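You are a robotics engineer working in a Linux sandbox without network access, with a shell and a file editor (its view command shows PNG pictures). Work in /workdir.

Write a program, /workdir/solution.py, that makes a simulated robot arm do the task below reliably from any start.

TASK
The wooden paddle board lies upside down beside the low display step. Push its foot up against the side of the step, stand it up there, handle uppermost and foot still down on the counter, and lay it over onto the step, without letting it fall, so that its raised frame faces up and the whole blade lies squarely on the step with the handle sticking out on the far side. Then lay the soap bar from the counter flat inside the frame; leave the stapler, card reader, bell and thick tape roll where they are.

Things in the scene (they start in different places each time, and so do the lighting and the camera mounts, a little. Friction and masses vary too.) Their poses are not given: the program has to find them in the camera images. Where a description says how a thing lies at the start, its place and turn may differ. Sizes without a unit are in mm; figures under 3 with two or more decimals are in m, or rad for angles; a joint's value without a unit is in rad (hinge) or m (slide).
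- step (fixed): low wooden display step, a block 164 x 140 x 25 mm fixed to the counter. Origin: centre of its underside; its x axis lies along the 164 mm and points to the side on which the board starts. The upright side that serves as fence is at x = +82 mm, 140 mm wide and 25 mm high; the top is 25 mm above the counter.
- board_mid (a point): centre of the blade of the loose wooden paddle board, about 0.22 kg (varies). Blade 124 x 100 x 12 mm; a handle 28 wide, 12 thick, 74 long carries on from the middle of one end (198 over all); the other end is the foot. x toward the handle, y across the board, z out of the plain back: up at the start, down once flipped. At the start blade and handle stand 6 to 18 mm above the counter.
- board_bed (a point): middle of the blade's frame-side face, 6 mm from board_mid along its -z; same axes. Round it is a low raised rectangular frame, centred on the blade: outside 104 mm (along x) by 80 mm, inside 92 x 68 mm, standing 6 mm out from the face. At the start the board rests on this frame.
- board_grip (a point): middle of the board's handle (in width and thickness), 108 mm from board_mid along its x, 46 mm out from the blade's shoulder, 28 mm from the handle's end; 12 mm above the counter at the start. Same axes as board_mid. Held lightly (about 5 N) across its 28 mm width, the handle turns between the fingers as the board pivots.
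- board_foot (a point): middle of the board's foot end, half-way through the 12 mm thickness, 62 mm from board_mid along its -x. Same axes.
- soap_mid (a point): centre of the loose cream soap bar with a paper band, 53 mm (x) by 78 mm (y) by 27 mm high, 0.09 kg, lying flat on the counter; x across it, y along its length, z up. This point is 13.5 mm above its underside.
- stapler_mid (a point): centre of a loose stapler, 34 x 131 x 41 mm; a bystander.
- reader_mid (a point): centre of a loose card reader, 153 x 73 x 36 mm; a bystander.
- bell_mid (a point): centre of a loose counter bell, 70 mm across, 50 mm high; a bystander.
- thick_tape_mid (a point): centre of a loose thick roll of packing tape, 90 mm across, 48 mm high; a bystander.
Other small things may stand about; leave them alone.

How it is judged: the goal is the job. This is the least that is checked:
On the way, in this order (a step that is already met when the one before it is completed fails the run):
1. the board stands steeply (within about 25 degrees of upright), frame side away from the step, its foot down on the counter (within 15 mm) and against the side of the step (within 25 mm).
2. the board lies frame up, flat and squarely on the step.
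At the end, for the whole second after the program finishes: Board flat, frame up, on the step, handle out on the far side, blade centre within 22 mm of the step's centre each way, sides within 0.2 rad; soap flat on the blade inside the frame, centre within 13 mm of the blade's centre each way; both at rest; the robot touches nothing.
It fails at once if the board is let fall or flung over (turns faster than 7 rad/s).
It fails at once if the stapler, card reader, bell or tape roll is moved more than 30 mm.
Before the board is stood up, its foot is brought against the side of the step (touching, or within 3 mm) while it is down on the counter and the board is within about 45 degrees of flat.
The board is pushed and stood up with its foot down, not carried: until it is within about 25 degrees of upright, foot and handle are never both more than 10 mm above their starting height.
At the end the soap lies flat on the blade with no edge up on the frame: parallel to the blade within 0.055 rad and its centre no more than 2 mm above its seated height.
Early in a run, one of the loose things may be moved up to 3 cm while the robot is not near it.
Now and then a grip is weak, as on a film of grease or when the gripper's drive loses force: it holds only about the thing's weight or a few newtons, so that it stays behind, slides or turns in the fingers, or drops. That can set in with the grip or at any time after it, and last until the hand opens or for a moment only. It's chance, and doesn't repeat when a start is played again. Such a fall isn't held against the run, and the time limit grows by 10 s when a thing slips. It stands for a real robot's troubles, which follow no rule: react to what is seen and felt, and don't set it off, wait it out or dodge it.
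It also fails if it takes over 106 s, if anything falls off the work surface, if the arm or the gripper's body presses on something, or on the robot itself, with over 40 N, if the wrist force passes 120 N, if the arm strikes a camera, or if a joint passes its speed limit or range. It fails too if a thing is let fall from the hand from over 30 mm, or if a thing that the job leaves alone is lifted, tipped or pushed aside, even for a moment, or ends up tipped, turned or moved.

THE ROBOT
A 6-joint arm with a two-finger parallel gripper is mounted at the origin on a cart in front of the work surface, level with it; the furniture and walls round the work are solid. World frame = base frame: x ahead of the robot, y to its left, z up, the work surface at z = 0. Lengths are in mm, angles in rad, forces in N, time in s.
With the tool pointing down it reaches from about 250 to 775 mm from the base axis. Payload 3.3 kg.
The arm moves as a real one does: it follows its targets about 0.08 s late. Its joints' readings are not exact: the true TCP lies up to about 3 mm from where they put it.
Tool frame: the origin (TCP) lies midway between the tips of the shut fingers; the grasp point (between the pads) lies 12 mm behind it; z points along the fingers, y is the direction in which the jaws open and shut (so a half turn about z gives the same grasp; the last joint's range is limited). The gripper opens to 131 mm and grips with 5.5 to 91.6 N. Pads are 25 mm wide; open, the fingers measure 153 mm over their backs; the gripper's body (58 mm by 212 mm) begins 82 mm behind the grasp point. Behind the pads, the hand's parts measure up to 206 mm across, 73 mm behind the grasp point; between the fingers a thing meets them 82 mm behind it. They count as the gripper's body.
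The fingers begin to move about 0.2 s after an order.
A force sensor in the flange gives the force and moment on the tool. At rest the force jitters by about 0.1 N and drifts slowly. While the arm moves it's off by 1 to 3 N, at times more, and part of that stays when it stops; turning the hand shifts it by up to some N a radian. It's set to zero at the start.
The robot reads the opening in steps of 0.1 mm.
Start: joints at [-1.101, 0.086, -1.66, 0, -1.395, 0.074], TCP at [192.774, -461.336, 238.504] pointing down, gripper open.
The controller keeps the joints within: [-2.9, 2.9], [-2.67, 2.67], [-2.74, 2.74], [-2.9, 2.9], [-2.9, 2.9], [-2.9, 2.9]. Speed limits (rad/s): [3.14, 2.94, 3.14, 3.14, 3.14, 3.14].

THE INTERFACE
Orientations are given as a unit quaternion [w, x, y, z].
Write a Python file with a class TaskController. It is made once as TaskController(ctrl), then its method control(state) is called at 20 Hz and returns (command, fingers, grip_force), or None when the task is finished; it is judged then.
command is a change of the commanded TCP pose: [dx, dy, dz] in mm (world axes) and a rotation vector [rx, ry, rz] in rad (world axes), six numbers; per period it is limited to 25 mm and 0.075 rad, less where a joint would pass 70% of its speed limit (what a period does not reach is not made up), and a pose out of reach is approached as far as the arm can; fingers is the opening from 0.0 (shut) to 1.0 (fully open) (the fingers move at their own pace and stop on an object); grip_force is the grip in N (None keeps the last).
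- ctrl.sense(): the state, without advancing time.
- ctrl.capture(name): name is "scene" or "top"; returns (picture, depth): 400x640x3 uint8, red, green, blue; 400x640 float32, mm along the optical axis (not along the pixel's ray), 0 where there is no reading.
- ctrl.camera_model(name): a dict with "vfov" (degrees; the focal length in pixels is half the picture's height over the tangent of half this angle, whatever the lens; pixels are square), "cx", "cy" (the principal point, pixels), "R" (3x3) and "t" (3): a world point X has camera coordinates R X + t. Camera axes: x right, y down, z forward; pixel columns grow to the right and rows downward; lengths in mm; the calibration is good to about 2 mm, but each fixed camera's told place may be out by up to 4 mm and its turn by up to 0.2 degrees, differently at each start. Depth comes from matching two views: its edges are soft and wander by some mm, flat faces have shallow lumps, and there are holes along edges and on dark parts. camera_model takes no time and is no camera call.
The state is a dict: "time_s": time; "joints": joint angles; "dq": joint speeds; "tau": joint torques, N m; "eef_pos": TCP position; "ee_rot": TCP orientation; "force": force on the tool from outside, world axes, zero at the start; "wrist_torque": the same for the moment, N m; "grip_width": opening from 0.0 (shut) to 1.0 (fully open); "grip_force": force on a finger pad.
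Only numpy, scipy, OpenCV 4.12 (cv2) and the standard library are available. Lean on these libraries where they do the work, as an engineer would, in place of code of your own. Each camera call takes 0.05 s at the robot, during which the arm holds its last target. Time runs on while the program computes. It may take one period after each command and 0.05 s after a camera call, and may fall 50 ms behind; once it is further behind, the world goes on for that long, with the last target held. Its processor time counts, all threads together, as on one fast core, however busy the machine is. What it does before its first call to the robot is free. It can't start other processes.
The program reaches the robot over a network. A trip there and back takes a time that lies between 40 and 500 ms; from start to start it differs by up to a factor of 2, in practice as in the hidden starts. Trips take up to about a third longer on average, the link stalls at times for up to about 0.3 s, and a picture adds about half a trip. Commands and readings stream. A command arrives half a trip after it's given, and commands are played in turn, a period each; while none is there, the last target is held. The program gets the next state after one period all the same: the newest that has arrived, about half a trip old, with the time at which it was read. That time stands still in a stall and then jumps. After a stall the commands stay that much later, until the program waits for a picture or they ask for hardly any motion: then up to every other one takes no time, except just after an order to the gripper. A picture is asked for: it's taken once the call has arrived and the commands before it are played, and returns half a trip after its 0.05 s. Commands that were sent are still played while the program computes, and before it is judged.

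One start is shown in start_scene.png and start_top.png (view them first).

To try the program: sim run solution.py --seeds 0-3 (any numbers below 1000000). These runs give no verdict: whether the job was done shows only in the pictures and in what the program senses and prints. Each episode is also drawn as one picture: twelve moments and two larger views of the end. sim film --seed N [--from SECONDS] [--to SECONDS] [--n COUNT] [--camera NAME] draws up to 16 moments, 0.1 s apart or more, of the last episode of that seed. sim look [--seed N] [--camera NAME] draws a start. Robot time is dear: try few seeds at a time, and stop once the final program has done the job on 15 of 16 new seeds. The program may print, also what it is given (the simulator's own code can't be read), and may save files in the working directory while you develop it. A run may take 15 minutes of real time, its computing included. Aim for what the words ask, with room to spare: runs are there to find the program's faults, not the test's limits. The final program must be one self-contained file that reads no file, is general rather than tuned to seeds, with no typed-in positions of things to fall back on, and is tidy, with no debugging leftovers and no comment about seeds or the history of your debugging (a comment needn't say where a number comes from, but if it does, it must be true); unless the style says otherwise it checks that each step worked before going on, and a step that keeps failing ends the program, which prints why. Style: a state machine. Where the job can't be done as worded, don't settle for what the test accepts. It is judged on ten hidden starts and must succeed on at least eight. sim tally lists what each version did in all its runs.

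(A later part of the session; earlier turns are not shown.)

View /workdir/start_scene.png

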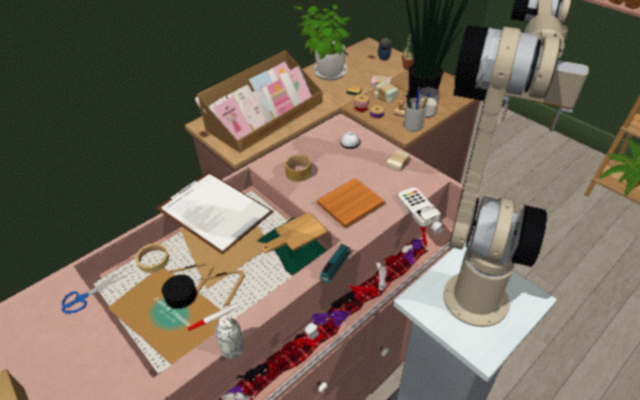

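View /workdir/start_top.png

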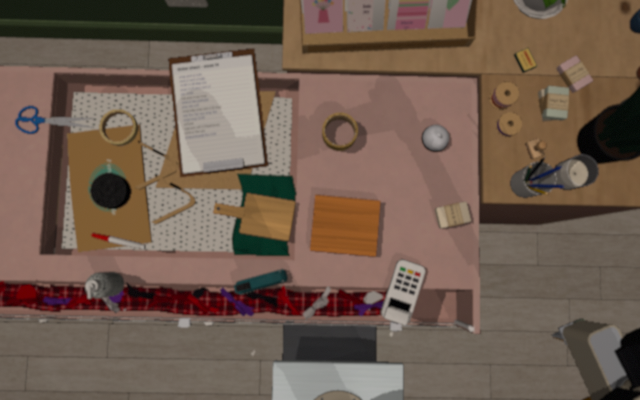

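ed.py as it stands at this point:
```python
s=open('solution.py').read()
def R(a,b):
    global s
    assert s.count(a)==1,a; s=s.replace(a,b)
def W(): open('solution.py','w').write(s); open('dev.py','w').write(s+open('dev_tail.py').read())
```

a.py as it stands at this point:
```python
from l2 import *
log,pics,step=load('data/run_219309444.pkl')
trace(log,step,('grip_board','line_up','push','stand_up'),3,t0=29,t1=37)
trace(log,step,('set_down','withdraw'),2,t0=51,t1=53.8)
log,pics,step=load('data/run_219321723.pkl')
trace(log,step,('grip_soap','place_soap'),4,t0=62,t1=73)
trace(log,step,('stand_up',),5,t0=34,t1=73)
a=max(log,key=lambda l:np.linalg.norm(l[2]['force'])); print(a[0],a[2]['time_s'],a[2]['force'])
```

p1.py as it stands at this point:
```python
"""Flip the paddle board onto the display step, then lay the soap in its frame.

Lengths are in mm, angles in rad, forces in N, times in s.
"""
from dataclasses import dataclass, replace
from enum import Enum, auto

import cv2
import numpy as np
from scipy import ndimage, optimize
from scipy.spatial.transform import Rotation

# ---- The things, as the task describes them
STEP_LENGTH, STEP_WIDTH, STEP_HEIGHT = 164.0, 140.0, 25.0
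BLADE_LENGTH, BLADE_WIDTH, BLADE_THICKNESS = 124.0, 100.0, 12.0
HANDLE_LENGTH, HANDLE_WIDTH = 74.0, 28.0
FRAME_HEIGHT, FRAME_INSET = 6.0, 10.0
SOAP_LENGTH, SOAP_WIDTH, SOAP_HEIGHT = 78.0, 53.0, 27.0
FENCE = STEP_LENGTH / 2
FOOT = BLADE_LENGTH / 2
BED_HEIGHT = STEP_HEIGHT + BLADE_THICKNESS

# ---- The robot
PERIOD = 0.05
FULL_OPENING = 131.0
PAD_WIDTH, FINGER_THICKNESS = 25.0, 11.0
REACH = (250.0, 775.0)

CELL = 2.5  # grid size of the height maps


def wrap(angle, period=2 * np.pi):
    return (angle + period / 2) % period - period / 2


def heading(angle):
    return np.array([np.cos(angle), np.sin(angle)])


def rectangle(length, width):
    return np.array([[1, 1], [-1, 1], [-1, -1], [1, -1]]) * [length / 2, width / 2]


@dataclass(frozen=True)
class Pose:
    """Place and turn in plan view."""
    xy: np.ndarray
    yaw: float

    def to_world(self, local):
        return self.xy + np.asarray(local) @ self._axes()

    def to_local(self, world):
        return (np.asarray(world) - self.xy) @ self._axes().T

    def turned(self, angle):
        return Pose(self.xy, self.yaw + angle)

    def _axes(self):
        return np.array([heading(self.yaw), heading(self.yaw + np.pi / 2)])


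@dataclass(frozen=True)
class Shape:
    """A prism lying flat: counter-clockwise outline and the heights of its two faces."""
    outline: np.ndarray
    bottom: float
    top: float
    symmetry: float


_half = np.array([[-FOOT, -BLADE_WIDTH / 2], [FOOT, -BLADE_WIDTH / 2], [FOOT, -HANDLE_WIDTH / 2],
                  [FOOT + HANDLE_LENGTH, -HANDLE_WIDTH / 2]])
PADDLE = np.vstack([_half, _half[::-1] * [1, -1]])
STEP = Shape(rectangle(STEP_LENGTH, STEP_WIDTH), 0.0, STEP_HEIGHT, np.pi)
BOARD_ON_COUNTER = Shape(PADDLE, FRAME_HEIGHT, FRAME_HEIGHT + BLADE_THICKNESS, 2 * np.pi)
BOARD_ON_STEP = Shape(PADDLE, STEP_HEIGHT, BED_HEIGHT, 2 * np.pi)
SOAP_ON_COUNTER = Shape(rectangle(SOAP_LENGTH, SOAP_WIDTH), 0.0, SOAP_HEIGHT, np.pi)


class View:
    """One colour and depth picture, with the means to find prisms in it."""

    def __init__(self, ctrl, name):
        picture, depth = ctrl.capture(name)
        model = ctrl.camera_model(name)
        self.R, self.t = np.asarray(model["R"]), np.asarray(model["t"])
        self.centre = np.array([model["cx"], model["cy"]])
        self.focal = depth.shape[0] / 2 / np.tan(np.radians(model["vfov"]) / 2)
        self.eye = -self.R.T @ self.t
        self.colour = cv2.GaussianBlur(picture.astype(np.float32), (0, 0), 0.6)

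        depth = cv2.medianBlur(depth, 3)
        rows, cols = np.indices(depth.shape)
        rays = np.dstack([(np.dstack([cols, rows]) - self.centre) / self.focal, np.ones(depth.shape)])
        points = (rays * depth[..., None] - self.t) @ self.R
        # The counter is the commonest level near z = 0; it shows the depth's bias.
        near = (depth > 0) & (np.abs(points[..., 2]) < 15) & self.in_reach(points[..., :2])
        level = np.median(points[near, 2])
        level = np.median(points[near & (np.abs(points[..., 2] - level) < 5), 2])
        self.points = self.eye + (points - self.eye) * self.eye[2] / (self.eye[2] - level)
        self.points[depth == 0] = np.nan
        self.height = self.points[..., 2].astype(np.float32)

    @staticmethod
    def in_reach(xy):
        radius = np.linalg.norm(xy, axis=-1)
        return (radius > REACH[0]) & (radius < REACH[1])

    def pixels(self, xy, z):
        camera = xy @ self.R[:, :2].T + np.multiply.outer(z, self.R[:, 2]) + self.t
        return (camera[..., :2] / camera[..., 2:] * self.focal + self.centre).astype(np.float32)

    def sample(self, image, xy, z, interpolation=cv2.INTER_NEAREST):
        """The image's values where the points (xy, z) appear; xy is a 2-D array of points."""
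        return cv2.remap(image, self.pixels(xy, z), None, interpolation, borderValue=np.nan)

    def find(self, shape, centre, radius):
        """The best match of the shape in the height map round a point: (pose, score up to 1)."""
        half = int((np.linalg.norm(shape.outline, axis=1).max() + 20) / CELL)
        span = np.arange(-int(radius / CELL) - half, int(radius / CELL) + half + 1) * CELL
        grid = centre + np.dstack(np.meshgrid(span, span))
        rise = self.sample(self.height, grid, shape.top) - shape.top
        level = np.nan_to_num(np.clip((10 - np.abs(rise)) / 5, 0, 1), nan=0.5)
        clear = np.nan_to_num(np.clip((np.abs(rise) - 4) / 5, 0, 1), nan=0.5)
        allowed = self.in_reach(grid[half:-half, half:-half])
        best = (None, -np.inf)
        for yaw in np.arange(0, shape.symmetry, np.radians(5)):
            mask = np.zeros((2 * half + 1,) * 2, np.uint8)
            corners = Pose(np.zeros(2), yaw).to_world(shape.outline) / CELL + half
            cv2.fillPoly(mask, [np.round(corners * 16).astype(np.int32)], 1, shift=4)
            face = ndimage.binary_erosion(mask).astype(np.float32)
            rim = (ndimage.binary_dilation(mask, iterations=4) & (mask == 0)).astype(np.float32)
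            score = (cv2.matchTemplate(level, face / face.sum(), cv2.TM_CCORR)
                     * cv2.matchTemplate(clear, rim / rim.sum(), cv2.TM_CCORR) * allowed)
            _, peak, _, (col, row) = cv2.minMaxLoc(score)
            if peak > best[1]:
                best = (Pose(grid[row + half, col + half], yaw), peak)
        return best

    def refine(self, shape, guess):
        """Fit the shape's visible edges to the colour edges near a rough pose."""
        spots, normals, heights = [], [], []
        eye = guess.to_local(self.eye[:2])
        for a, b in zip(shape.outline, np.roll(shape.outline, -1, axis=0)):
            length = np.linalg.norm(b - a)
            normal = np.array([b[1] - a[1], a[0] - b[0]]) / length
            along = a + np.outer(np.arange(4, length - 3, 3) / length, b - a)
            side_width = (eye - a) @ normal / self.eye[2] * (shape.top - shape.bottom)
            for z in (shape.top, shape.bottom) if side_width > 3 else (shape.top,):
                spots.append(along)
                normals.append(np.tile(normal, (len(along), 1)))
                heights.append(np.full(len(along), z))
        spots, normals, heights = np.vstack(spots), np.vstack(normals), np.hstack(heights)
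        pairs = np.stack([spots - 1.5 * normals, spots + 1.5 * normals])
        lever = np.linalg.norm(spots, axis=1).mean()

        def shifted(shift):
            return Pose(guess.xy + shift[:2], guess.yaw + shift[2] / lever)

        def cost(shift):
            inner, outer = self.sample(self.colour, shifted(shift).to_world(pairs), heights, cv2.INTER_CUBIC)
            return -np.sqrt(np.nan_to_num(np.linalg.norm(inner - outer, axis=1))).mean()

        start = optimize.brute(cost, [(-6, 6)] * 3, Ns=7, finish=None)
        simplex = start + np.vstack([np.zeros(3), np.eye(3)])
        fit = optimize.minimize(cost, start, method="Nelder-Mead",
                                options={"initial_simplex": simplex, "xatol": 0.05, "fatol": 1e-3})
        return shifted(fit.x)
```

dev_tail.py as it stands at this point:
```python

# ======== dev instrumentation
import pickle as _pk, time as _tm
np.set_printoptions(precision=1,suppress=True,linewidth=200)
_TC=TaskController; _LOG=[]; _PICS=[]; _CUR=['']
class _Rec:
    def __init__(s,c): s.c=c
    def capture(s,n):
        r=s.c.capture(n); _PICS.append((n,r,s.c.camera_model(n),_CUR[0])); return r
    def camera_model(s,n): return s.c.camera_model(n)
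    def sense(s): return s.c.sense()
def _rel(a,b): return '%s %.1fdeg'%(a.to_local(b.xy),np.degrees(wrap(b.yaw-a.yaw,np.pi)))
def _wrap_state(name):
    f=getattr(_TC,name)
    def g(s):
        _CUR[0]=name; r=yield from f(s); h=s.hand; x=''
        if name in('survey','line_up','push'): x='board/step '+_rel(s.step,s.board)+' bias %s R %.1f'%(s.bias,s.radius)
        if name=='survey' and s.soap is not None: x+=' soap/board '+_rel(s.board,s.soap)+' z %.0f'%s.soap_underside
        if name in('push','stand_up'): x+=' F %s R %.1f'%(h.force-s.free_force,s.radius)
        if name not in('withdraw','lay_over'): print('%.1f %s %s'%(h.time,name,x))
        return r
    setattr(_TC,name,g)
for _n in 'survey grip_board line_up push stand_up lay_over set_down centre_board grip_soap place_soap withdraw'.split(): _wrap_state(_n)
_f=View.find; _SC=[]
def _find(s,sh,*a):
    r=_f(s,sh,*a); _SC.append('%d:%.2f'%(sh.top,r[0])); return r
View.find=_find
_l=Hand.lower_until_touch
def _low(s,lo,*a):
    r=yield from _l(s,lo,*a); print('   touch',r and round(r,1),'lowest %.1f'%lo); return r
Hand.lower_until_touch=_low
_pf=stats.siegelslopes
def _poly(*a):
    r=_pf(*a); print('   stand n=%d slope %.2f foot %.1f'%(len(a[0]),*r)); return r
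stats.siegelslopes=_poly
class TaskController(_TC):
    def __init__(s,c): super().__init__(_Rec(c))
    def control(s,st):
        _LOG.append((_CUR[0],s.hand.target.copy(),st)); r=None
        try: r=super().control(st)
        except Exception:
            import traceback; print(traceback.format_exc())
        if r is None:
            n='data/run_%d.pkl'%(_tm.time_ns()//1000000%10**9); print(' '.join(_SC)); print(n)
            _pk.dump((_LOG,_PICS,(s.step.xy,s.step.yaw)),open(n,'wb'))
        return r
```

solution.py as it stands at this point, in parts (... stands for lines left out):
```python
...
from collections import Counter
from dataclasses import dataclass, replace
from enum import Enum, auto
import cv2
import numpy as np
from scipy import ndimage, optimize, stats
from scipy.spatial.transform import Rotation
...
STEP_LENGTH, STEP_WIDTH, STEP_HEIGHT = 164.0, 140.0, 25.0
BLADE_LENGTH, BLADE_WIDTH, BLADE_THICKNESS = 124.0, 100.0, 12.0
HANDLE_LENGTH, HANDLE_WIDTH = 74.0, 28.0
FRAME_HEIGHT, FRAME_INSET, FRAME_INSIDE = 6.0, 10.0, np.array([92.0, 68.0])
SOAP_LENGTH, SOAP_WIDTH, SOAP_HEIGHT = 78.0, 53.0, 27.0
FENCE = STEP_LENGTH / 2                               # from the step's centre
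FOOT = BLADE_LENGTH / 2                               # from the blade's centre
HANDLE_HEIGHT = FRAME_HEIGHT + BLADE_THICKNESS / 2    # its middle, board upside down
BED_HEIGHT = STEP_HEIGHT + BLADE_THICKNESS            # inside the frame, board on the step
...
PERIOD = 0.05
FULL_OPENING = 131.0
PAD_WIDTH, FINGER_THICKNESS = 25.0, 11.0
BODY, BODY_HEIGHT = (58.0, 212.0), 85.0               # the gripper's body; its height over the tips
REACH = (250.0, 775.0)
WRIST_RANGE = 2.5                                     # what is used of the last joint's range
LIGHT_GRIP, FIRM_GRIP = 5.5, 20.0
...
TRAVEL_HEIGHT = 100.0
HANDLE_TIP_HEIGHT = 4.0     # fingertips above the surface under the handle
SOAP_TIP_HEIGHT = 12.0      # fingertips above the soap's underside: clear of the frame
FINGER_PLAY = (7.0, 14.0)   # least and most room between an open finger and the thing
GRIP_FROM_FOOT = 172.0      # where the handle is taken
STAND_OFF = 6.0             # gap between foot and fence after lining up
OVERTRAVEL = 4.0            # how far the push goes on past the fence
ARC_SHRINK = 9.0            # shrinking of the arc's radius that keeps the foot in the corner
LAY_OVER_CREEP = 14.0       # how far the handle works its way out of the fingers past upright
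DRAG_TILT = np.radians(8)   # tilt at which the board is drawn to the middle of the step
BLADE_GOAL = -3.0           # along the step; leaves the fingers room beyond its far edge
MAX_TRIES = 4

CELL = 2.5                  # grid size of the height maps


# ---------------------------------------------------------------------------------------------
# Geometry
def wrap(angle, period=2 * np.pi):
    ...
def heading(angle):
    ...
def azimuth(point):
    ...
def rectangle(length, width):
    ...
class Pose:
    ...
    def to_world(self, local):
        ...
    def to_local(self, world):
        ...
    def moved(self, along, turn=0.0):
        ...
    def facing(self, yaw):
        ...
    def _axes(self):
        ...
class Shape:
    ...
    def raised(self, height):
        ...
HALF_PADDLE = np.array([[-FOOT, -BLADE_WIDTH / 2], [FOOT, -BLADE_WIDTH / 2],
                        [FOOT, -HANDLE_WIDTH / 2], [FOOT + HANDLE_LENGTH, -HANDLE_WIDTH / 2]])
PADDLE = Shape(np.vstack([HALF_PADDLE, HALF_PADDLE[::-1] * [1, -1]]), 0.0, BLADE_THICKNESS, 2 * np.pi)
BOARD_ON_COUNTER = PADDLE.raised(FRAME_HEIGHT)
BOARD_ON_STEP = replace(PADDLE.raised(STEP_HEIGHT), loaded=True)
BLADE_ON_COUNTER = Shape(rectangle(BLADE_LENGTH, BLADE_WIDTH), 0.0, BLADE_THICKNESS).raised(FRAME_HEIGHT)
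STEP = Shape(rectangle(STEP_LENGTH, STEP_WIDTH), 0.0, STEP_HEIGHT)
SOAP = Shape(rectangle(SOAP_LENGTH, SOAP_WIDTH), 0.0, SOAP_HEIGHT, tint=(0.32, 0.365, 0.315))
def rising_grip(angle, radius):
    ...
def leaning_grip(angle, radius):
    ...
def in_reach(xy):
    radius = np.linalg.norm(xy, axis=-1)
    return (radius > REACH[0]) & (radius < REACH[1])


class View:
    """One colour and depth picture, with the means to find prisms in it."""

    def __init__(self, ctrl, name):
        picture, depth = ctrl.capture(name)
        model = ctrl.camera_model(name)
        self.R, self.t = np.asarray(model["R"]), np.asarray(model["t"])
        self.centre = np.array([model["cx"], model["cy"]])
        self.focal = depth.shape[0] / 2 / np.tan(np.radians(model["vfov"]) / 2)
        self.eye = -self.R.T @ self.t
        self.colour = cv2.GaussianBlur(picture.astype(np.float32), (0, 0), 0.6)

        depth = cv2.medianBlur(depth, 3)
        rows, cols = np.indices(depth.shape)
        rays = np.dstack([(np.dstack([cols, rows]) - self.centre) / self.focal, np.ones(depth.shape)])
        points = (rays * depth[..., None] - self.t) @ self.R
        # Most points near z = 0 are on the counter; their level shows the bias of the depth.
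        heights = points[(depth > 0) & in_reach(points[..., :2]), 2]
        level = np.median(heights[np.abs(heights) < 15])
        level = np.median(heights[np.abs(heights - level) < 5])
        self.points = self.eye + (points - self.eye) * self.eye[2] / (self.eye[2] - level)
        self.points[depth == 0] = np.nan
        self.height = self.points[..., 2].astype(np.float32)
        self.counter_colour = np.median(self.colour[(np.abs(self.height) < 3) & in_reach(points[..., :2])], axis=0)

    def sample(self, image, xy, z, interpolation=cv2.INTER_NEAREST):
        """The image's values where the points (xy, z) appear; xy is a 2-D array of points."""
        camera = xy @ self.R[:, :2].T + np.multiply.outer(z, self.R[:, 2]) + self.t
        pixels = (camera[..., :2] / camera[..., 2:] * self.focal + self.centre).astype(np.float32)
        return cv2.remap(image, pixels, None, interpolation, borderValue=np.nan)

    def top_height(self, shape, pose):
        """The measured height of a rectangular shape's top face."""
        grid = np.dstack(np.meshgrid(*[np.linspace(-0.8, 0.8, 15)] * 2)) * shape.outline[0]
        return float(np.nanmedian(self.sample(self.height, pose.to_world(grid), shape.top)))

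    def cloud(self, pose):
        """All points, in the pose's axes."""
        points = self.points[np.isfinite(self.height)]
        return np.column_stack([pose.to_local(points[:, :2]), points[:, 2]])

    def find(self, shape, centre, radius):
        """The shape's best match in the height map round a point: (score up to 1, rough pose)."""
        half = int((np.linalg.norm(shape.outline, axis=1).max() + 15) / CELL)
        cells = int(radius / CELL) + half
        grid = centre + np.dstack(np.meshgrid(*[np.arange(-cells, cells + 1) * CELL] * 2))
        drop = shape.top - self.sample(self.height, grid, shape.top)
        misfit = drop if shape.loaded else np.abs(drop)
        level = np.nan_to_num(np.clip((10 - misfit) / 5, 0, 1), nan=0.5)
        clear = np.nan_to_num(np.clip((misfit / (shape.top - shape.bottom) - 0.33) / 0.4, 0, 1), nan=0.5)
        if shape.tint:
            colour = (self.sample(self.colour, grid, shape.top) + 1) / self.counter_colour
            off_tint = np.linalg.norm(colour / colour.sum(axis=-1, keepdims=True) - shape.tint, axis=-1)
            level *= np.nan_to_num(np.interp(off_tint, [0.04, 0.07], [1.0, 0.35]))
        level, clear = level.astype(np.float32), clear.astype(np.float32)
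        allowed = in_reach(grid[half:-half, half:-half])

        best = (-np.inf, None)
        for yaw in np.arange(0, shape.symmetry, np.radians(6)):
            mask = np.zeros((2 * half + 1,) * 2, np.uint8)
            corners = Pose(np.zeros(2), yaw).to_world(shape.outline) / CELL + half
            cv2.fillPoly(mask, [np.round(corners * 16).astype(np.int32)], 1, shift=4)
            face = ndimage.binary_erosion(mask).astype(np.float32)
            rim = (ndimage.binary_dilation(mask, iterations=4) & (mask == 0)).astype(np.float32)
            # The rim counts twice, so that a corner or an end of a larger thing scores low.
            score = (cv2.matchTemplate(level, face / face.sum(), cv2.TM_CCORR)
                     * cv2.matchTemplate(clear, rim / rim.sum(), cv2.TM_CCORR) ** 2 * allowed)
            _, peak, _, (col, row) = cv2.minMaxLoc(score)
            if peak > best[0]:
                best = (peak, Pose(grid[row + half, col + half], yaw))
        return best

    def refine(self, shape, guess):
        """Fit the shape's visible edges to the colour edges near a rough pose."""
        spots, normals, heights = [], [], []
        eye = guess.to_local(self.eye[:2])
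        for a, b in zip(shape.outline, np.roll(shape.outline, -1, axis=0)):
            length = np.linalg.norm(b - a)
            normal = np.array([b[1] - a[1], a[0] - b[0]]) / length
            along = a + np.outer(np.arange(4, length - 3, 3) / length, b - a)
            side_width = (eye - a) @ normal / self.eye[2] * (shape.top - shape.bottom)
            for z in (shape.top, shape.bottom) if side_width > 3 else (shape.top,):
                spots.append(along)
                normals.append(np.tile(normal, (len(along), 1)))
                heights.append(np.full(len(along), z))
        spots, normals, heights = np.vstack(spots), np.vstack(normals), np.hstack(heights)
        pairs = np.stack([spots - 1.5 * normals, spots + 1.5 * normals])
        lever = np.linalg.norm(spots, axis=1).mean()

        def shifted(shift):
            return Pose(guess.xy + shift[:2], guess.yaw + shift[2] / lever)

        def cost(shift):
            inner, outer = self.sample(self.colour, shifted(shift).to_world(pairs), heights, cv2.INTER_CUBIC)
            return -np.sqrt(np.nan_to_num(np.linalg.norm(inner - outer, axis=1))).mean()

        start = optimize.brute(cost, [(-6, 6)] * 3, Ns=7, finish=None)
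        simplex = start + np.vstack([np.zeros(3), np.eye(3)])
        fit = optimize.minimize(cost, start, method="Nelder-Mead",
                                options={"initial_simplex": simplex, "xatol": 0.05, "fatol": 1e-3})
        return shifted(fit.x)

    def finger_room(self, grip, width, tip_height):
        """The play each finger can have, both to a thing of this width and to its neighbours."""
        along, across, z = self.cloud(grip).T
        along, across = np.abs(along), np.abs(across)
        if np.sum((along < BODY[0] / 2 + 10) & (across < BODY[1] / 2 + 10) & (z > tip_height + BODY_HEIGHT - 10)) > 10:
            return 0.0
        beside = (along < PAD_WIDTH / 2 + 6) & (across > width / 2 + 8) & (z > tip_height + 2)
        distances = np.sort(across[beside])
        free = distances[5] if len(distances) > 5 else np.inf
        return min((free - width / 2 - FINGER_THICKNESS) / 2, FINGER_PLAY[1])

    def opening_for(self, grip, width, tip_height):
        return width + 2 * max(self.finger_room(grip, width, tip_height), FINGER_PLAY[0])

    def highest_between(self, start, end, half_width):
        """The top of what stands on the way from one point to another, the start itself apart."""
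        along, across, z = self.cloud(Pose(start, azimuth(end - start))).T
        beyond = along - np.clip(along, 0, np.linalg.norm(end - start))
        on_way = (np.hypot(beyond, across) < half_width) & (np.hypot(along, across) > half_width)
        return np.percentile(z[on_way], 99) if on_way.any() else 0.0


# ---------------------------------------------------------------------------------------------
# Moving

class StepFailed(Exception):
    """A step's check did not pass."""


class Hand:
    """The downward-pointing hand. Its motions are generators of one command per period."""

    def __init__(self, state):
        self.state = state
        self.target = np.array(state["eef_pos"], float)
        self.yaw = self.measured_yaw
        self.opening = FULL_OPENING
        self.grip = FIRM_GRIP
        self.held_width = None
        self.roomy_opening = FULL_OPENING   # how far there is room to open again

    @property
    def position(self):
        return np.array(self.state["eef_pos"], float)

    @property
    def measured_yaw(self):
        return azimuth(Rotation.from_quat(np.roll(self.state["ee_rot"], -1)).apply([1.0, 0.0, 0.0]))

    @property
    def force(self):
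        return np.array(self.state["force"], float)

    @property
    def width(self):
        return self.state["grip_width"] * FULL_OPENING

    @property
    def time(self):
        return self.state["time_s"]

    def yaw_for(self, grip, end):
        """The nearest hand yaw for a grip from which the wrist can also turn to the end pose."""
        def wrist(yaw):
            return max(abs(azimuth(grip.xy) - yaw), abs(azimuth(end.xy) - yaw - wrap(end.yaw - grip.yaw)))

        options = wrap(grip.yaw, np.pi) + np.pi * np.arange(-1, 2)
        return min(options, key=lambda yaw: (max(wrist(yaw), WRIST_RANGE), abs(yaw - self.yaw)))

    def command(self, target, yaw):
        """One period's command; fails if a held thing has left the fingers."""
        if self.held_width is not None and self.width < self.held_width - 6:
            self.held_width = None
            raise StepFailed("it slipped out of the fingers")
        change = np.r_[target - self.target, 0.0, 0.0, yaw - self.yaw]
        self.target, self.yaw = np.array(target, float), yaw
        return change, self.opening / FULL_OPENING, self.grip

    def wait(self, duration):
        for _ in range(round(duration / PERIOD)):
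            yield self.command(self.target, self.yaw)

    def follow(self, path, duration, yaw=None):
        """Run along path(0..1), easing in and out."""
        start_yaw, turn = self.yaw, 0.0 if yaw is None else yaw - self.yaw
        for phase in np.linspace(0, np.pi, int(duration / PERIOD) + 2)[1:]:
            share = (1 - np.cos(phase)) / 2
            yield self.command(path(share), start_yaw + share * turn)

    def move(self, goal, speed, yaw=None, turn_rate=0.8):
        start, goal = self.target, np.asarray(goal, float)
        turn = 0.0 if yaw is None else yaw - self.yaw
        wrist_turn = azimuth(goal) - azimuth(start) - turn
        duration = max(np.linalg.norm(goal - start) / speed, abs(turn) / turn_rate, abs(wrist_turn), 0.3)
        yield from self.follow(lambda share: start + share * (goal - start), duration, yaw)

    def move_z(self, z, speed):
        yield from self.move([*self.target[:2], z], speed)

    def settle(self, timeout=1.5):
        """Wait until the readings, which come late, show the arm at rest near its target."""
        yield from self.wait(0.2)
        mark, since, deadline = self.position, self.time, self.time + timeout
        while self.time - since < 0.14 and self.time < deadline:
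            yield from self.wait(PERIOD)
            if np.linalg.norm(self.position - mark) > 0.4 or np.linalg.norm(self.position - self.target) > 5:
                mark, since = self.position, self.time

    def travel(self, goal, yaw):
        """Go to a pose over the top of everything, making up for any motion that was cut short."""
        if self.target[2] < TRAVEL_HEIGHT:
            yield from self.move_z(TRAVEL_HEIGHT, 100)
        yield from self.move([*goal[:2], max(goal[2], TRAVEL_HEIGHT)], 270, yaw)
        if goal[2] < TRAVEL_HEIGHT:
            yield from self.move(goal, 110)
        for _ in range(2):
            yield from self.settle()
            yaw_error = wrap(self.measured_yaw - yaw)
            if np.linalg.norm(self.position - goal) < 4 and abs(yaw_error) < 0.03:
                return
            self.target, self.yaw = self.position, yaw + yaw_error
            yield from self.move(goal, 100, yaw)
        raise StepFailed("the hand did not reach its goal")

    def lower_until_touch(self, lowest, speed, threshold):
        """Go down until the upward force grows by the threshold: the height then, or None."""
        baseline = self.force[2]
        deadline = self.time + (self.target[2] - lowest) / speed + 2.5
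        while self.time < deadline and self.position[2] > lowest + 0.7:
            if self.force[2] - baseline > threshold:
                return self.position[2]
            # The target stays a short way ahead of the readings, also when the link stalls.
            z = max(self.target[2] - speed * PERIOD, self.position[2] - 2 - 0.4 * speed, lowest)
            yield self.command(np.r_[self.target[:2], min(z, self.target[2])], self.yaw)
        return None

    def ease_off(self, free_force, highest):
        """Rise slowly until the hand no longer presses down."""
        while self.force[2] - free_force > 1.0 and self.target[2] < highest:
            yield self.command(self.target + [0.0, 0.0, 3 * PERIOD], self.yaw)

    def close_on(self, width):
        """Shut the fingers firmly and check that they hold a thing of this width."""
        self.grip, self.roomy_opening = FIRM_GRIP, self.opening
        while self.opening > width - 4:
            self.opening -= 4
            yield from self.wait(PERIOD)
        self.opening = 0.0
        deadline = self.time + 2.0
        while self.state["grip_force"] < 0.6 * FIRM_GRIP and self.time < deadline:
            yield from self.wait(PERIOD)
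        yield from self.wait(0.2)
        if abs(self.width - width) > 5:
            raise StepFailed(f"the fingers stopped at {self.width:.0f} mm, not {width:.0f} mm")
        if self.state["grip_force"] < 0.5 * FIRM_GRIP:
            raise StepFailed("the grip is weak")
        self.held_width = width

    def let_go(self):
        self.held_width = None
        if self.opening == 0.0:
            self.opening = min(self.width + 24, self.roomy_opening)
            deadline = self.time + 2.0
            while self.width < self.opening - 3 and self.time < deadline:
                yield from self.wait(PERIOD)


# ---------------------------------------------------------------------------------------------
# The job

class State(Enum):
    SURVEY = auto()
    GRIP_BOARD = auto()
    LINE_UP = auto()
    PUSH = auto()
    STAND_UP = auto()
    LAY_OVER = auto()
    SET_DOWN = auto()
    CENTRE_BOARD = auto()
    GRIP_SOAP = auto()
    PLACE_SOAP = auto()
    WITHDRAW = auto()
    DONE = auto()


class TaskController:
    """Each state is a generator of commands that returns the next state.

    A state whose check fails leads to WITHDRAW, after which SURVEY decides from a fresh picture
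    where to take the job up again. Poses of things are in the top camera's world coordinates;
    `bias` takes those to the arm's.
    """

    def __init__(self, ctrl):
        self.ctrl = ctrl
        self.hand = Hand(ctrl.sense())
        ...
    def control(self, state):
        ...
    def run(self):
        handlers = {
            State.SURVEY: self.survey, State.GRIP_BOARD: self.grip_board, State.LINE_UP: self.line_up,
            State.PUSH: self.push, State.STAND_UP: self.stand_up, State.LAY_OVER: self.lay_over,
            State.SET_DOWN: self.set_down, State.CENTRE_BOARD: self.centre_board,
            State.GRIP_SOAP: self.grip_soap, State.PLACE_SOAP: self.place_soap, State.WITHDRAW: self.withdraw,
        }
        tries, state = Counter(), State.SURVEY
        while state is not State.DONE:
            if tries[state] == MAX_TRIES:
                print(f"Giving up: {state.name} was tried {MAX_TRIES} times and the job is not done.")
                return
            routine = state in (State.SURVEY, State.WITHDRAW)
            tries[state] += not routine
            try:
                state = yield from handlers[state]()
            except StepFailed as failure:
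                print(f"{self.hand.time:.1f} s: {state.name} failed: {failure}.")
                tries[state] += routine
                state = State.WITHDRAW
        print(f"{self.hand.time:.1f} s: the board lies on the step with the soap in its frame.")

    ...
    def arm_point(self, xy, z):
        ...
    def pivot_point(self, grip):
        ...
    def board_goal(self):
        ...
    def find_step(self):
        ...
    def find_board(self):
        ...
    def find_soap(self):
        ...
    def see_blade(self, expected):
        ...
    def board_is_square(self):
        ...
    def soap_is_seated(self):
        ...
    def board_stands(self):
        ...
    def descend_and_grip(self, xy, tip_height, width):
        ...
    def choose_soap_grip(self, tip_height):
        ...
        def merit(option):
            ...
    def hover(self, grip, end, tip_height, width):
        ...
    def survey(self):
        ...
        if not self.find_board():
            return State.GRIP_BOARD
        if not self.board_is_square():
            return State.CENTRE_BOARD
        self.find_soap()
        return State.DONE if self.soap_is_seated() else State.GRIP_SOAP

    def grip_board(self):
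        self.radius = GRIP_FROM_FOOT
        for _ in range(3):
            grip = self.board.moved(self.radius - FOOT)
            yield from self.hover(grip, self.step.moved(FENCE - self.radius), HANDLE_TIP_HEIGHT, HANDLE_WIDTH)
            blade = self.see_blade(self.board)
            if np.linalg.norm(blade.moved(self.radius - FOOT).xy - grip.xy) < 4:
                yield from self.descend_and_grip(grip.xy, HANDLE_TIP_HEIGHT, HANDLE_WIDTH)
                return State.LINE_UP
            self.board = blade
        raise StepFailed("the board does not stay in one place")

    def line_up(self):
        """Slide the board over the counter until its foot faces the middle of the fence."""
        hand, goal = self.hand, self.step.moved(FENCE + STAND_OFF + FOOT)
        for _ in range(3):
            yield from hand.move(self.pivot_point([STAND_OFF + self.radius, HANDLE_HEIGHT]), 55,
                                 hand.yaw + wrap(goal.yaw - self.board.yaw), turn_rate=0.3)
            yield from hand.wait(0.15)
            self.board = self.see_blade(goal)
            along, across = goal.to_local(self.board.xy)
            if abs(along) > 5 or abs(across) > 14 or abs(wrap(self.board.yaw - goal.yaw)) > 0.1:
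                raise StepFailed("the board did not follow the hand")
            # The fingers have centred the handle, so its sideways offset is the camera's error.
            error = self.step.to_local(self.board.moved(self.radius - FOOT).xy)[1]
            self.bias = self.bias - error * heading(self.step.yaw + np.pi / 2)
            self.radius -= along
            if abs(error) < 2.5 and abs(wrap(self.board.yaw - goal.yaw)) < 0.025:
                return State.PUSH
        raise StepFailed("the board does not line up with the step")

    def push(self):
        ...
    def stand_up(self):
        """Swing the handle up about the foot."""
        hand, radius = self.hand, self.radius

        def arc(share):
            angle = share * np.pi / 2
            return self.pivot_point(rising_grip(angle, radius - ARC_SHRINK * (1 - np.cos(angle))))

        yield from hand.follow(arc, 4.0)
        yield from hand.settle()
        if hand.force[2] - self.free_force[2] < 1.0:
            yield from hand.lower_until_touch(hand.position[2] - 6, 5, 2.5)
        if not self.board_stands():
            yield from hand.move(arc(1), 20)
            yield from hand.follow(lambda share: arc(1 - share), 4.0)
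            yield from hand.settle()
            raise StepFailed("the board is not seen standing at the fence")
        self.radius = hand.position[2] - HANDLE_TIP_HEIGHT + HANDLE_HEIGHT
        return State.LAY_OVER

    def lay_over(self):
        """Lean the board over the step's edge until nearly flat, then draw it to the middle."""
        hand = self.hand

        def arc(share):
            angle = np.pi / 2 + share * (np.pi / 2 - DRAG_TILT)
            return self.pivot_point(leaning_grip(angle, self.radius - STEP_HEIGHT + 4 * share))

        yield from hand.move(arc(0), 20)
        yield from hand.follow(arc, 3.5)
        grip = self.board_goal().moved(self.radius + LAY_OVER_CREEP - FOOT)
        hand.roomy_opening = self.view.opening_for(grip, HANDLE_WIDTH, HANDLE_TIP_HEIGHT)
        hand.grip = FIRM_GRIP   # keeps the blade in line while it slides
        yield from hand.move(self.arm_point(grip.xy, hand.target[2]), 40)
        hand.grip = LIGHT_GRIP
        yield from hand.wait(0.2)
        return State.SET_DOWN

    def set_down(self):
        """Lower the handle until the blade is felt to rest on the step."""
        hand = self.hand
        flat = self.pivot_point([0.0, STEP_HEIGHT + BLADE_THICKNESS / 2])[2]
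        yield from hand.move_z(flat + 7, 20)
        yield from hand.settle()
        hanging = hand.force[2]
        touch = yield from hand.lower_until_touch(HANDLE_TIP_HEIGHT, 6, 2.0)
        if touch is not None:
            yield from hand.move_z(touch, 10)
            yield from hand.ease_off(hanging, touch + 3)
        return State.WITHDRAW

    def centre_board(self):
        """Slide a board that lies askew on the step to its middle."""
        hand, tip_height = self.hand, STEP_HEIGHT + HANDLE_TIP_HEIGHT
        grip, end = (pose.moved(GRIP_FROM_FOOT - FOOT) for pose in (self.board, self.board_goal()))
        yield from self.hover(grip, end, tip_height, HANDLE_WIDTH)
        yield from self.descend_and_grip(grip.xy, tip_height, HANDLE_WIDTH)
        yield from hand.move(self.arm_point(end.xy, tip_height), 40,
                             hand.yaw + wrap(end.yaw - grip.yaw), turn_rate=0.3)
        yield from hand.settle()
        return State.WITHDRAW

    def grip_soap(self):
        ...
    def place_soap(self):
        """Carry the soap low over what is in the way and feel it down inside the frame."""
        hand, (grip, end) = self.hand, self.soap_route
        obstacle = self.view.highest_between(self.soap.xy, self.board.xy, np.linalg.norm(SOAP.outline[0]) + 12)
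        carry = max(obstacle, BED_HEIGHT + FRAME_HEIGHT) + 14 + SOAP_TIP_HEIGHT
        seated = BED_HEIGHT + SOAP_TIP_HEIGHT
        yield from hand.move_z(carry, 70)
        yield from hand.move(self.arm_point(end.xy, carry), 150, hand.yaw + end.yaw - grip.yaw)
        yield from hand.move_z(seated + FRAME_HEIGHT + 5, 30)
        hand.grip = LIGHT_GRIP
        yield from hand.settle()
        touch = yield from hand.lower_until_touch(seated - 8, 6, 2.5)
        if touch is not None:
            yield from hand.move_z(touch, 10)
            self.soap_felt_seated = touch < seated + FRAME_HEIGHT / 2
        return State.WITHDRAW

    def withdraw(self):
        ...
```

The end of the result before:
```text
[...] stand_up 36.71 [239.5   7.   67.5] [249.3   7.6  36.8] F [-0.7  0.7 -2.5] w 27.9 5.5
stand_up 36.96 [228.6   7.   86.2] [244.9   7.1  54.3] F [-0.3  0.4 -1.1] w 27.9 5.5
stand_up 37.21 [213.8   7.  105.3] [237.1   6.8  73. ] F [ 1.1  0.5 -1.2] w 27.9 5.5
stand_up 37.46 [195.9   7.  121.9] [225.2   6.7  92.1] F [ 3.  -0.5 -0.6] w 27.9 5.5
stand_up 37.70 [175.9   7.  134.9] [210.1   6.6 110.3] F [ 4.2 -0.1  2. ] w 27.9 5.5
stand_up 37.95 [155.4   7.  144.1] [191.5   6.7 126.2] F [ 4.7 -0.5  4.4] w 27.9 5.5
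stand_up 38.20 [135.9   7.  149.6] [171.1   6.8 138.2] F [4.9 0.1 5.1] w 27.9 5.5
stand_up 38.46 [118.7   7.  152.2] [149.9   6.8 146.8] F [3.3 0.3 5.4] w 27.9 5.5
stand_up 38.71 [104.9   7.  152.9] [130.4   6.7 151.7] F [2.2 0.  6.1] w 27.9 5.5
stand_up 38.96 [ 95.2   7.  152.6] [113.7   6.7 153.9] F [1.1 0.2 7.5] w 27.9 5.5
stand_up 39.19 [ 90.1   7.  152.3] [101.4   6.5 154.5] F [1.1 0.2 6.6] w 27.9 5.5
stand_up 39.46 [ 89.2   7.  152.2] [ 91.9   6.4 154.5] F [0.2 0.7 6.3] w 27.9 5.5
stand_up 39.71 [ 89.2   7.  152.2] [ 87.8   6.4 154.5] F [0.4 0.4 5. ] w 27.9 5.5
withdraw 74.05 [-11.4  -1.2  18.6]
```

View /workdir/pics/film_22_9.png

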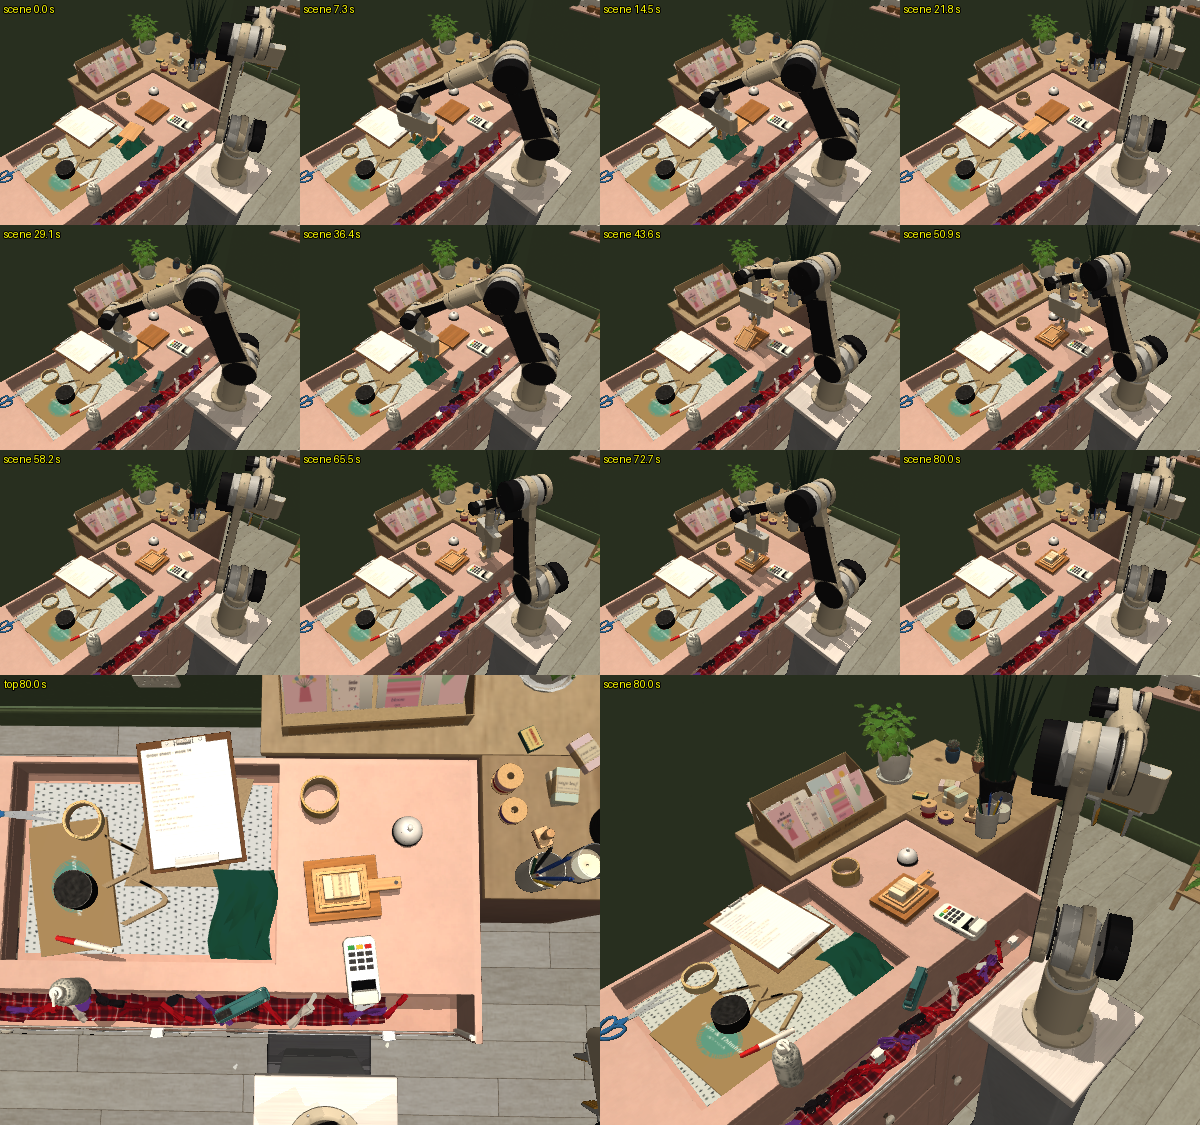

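```bash
cd /workdir; python3 - <<'E'
from ed import *
import ed
def between(a,b):
    i=ed.s.index(a); return ed.s[i:ed.s.index(b,i)]
R("[(-6, 6)] * 3, Ns=7","[(-6, 6), (-6, 6), (-9, 9)], Ns=9")
R(between("    def sample(","    def top_height"),'''    def pixels(self, xy, z):
        camera = xy @ self.R[:, :2].T + np.multiply.outer(z, self.R[:, 2]) + self.t
        return (camera[..., :2] / camera[..., 2:] * self.focal + self.centre).astype(np.float32)

    def sample(self, image, xy, z, interpolation=cv2.INTER_NEAREST):
        """The image's values where the points (xy, z) appear; xy is a 2-D array of points."""
        return cv2.remap(image, self.pixels(xy, z), None, interpolation, borderValue=np.nan)

    def erase(self, shape, pose):
        """Take a thing out of the height map, so that it does not count as its own neighbour."""
        mask = np.zeros(self.height.shape, np.uint8)
        cv2.fillPoly(mask, [np.round(self.pixels(pose.to_world(shape.outline), shape.top)).astype(np.int32)], 1)
        self.height[ndimage.binary_dilation(mask, iterations=4)] = np.nan

''')
R(between("        if self.target[2] < TRAVEL_HEIGHT:","        for _ in range(2):"),'''        height = TRAVEL_HEIGHT if np.linalg.norm(goal[:2] - self.target[:2]) > 20 else goal[2]
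        if self.target[2] < height:
            yield from self.move_z(height, 100)
        yield from self.move([*goal[:2], max(goal[2], height)], 270, yaw)
        if goal[2] < height:
            yield from self.move(goal, 110)
''')
R(between("    def lower_until_touch(","    def close_on"),'''    def lower_until_touch(self, lowest, speed, threshold, slow_below=-np.inf):
        """Go down until the upward force grows by the threshold, then ease off.

        Returns the height of the touch, or None if there was none down to the lowest height.
        """
        baseline = self.force[2]
        deadline = self.time + (self.target[2] - lowest) / CREEP_SPEED + 2.0
        while self.force[2] - baseline < threshold:
            if self.time > deadline or self.position[2] < lowest + 0.7:
                return None
            pace = CREEP_SPEED if self.target[2] < slow_below else speed
            # The target stays a short way ahead of the readings, also when the link stalls.
            z = max(self.target[2] - pace * PERIOD, self.position[2] - 2 - 0.4 * pace, lowest)
            yield self.command(np.r_[self.target[:2], min(z, self.target[2])], self.yaw)
        touch = self.position[2]
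        yield self.command(np.r_[self.target[:2], touch], self.yaw)
        while self.force[2] - baseline > threshold / 2 and self.target[2] < touch + 2:
            yield self.command(self.target + [0.0, 0.0, CREEP_SPEED * PERIOD], self.yaw)
        yield from self.wait(0.2)
        return touch

''')
R("MAX_TRIES = 4","CREEP_SPEED = 3.5           # where a touch is expected\nMAX_TRIES = 4")
R("LAY_OVER_CREEP = 14.0       # how far the handle works its way out of the fingers past upright\n","HANDLE_DRIFT = 14.0         # how far the turning handle works outwards, and upwards, in the fingers\n")
R("LAY_OVER_CREEP","HANDLE_DRIFT")
R(between("        hanging = hand.force[2]","        return State.WITHDRAW"),'''        yield from hand.lower_until_touch(HANDLE_TIP_HEIGHT, 8, 2.0, slow_below=flat - HANDLE_DRIFT + 3)
''')
R(between("        yield from hand.move_z(seated + FRAME_HEIGHT + 5","        return State.WITHDRAW"),'''        yield from hand.move_z(seated + FRAME_HEIGHT + 4, 30)
        yield from hand.settle()
        touch = yield from hand.lower_until_touch(seated - 3.5, 6, 2.5, slow_below=seated + 2)
        self.soap_felt_seated = touch is not None and touch < seated + FRAME_HEIGHT / 2
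''')
R("hand.position[2] - 6, 5, 2.5","hand.position[2] - 6, CREEP_SPEED, 2.5")
R("    LINE_UP = auto()\n","    REGRIP_BOARD = auto()\n    LINE_UP = auto()\n")
R(between("        handlers = {","        tries, state"),'''        handlers = {
            State.SURVEY: self.survey,
            State.GRIP_BOARD: self.grip_board,
            State.REGRIP_BOARD: self.regrip_board,
            State.LINE_UP: self.line_up,
            State.PUSH: self.push,
            State.STAND_UP: self.stand_up,
            State.LAY_OVER: self.lay_over,
            State.SET_DOWN: self.set_down,
            State.CENTRE_BOARD: self.centre_board,
            State.GRIP_SOAP: self.grip_soap,
            State.PLACE_SOAP: self.place_soap,
            State.WITHDRAW: self.withdraw,
        }
''')
R("""                state = State.WITHDRAW
""","""                state = State.REGRIP_BOARD if state in (State.LINE_UP, State.PUSH) else State.WITHDRAW
""")
R("""A state whose check fails leads to WITHDRAW, after which SURVEY decides from a fresh picture
    where to take the job up again. Poses of things are in the top camera's world coordinates;
    `bias` takes those to the arm's.""","""A failed check leads to a new grip while the board still lies flat under the hand, otherwise
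    to WITHDRAW, after which SURVEY decides from a fresh picture where to take the job up again.
    Poses of things are in the top camera's world coordinates; `bias` takes those to the arm's.""")
R("""    def grip_board(self):
        self.radius = GRIP_FROM_FOOT
""","""    def grip_board(self):
        \"\"\"Take the handle, after a last look at whether the board has been moved.\"\"\"
        self.radius = GRIP_FROM_FOOT
        self.view.erase(BOARD_ON_COUNTER, self.board)
""")
R("    def line_up(self):","""    def regrip_board(self):
        yield from self.hand.let_go()
        return State.GRIP_BOARD

    def line_up(self):""")
W()
E
sed -i "s/def _low(s,lo,\*a):/def _low(s,lo,*a,**k):/; s/r=yield from _l(s,lo,\*a); print(/r=yield from _l(s,lo,*a,**k)\n    if r or a[0]!=15: print(/" dev_tail.py; cat solution.py dev_tail.py > dev.py; sim run dev.py --seeds 10-13
```

```text
seed 10: ran (83.9 s, 6.27 s of it while the program computed)
  peaks (forces smoothed over 0.04 s; joint_speed as a share of its limit): {'wrist_N': 17.06, 'joint_speed': 0.4}
  printed:
    0.0 survey board/step [192.1 -14.6] 7.8deg bias [ 0.4 -0.3] R 172.0
    11.1 s: GRIP_BOARD failed: the grip is weak.
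    16.6 survey board/step [192.  -16.5] 8.3deg bias [ 0.4 -0.3] R 172.0
    26.4 grip_board 
    27.3 line_up board/step [153.9  -3. ] 1.1deg bias [-0.4 -0.2] R 168.1
    30.0 s: PUSH failed: the foot is not pressed to the fence (gap 9.9 mm, -0.1 N).
    36.9 grip_board 
    37.4 line_up board/step [150.8  -0.4] 0.5deg bias [ 0.2 -0.2] R 171.2
    40.0 push board/step [143.2  -1.3] -0.0deg bias [ 0.2 -0.2] R 168.4 F [ 2.4  9.2 -1.3] R 168.4
       stand n=316 slope 0.08 foot 11.3
    45.6 stand_up  F [3.9 0.7 9. ] R 162.1
       touch 7.3 lowest 4.0
    58.0 set_down 
    62.2 survey board/step [ 2.1 -1.4] 1.2deg bias [ 0.2 -0.2] R 162.1 soap/board [296.3  -6.3] -2.2deg z 0
    69.9 grip_soap 
       touch 49.0 lowest 45.5
    77.0 place_soap 
    81.1 survey board/step [ 2.1 -1.3] 1.2deg bias [ 0.2 -0.2] R 162.1 soap/board [2.  3.6] 0.6deg z 37
    81.1 s: the board lies on the step with the soap in its frame.
    25:0.79 18:0.77 18:0.77 37:0.11 18:0.70 18:0.79 37:0.09 18:0.64 18:0.79 18:0.75 18:0.75 18:0.67 18:0.54 18:0.43 37:0.72 27:0.70 18:0.44 37:0.88 27:0.17 34:0.25 41:0.21 48:0.14 55:0.22 62:0.76 70:0.49
    data/run_219668587.pkl
seed 11: ran (57.43 s, 4.58 s of it while the program computed)
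  peaks (forces smoothed over 0.04 s; joint_speed as a share of its limit): {'wrist_N': 15.19, 'joint_speed': 0.46}
  printed:
    0.0 survey board/step [180.7  17. ] -8.6deg bias [0.4 0.2] R 172.0
    10.8 grip_board 
    12.6 line_up board/step [150.1  -1.5] -0.4deg bias [ 3.5 -0.4] R 171.2
    15.1 push board/step [144.6   0.5] 0.5deg bias [ 3.5 -0.4] R 168.3 F [ 3.6  7.2 -1.1] R 168.3
       stand n=258 slope 0.06 foot 15.9
    20.4 stand_up  F [ 2.9 -0.2  6.4] R 160.8
       touch 8.4 lowest 4.0
    32.3 set_down 
    36.2 survey board/step [ 1.3 -1.6] -0.2deg bias [ 3.5 -0.4] R 160.8 soap/board [215.3  79.5] 38.1deg z 0
    44.2 grip_soap 
       touch 48.9 lowest 45.5
    50.8 place_soap 
    54.7 survey board/step [ 1.  -1.7] -0.2deg bias [ 3.5 -0.4] R 160.8 soap/board [-1.3  0.8] -0.6deg z 37
    54.7 s: the board lies on the step with the soap in its frame.
    25:0.83 18:0.78 18:0.76 37:0.06 18:0.78 18:0.60 18:0.56 18:0.50 18:0.32 37:0.84 27:0.75 18:0.34 37:0.83 27:0.19 34:0.18 41:0.14 48:0.14 55:0.25 62:0.75 70:0.27
    data/run_219611754.pkl
seed 12: ran (61.28 s, 3.74 s of it while the program computed)
  peaks (forces smoothed over 0.04 s; joint_speed as a share of its limit): {'wrist_N': 8.57, 'joint_speed': 0.47}
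  printed:
    0.0 survey board/step [186.3 -10.7] -8.4deg bias [ 0.4 -2.1] R 172.0
    9.6 grip_board 
    10.6 line_up board/step [150.7  -3.6] 0.9deg bias [-1.5 -1.8] R 171.3
    12.8 s: PUSH failed: the foot is not pressed to the fence (gap 6.5 mm, 1.6 N).
    18.7 grip_board 
    19.2 line_up board/step [150.1  -2.4] 1.2deg bias [-1.6 -1.8] R 171.9
    21.3 push board/step [144.4  -1.6] 0.6deg bias [-1.6 -1.8] R 169.7 F [ 2.4  7.9 -1.3] R 169.7
       stand n=287 slope 0.15 foot 10.5
    26.2 stand_up  F [3.3 0.6 7.9] R 162.4
       touch 7.8 lowest 4.0
    38.0 set_down 
    41.8 survey board/step [1.3 0.9] 0.3deg bias [-1.6 -1.8] R 162.4 soap/board [187.5  61.7] 22.1deg z 0
    48.5 grip_soap 
       touch None lowest 45.5
    54.7 place_soap 
    58.5 survey board/step [1.1 0.8] 0.3deg bias [-1.6 -1.8] R 162.4 soap/board [1.1 1.8] 0.7deg z 37
    58.5 s: the board lies on the step with the soap in its frame.
    25:0.77 18:0.83 18:0.82 37:0.10 18:0.77 18:0.65 18:0.62 18:0.61 18:0.59 18:0.64 18:0.47 37:0.85 27:0.80 18:0.48 37:0.75 27:0.15 34:0.13 41:0.12 48:0.09 55:0.17 62:0.64 70:0.52
    data/run_219634371.pkl
seed 13: ran (56.34 s, 3.45 s of it while the program computed)
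  peaks (forces smoothed over 0.04 s; joint_speed as a share of its limit): {'wrist_N': 14.56, 'joint_speed': 0.46}
  printed:
    0.0 survey board/step [176.3  16.9] -11.4deg bias [-0.7 -0.8] R 172.0
    10.4 grip_board 
    11.2 line_up board/step [150.4  -1.3] -0.3deg bias [-2.6 -0.6] R 171.6
    13.7 push board/step [145.3  -1.7] -0.2deg bias [-2.6 -0.6] R 169.0 F [ 2.   7.2 -1.7] R 169.0
       stand n=289 slope 0.11 foot 10.8
    19.0 stand_up  F [ 3.3 -0.   7.6] R 161.7
       touch 8.0 lowest 4.0
    31.2 set_down 
    35.4 survey board/step [ 1.7 -0.7] 1.0deg bias [-2.6 -0.6] R 161.7 soap/board [241.2   9. ] 59.8deg z 0
    42.6 grip_soap 
       touch 49.1 lowest 45.5
    49.5 place_soap 
    53.6 survey board/step [ 1.8 -0.5] 1.0deg bias [-2.6 -0.6] R 161.7 soap/board [-1.8  1.6] -0.1deg z 37
    53.6 s: the board lies on the step with the soap in its frame.
    25:0.79 18:0.80 18:0.81 37:0.05 18:0.79 18:0.69 18:0.65 18:0.32 37:0.75 27:0.66 18:0.39 37:0.80 27:0.20 34:0.23 41:0.16 48:0.10 55:0.21 62:0.78 70:0.42
    data/run_219607983.pkl
seed 10 drawn, picture: /workdir/pics/film_26_10.png
seed 11 drawn, picture: /workdir/pics/film_26_11.png
seed 12 drawn, picture: /workdir/pics/film_26_12.png
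seed 13 drawn, picture: /workdir/pics/film_26_13.png
4 run
```

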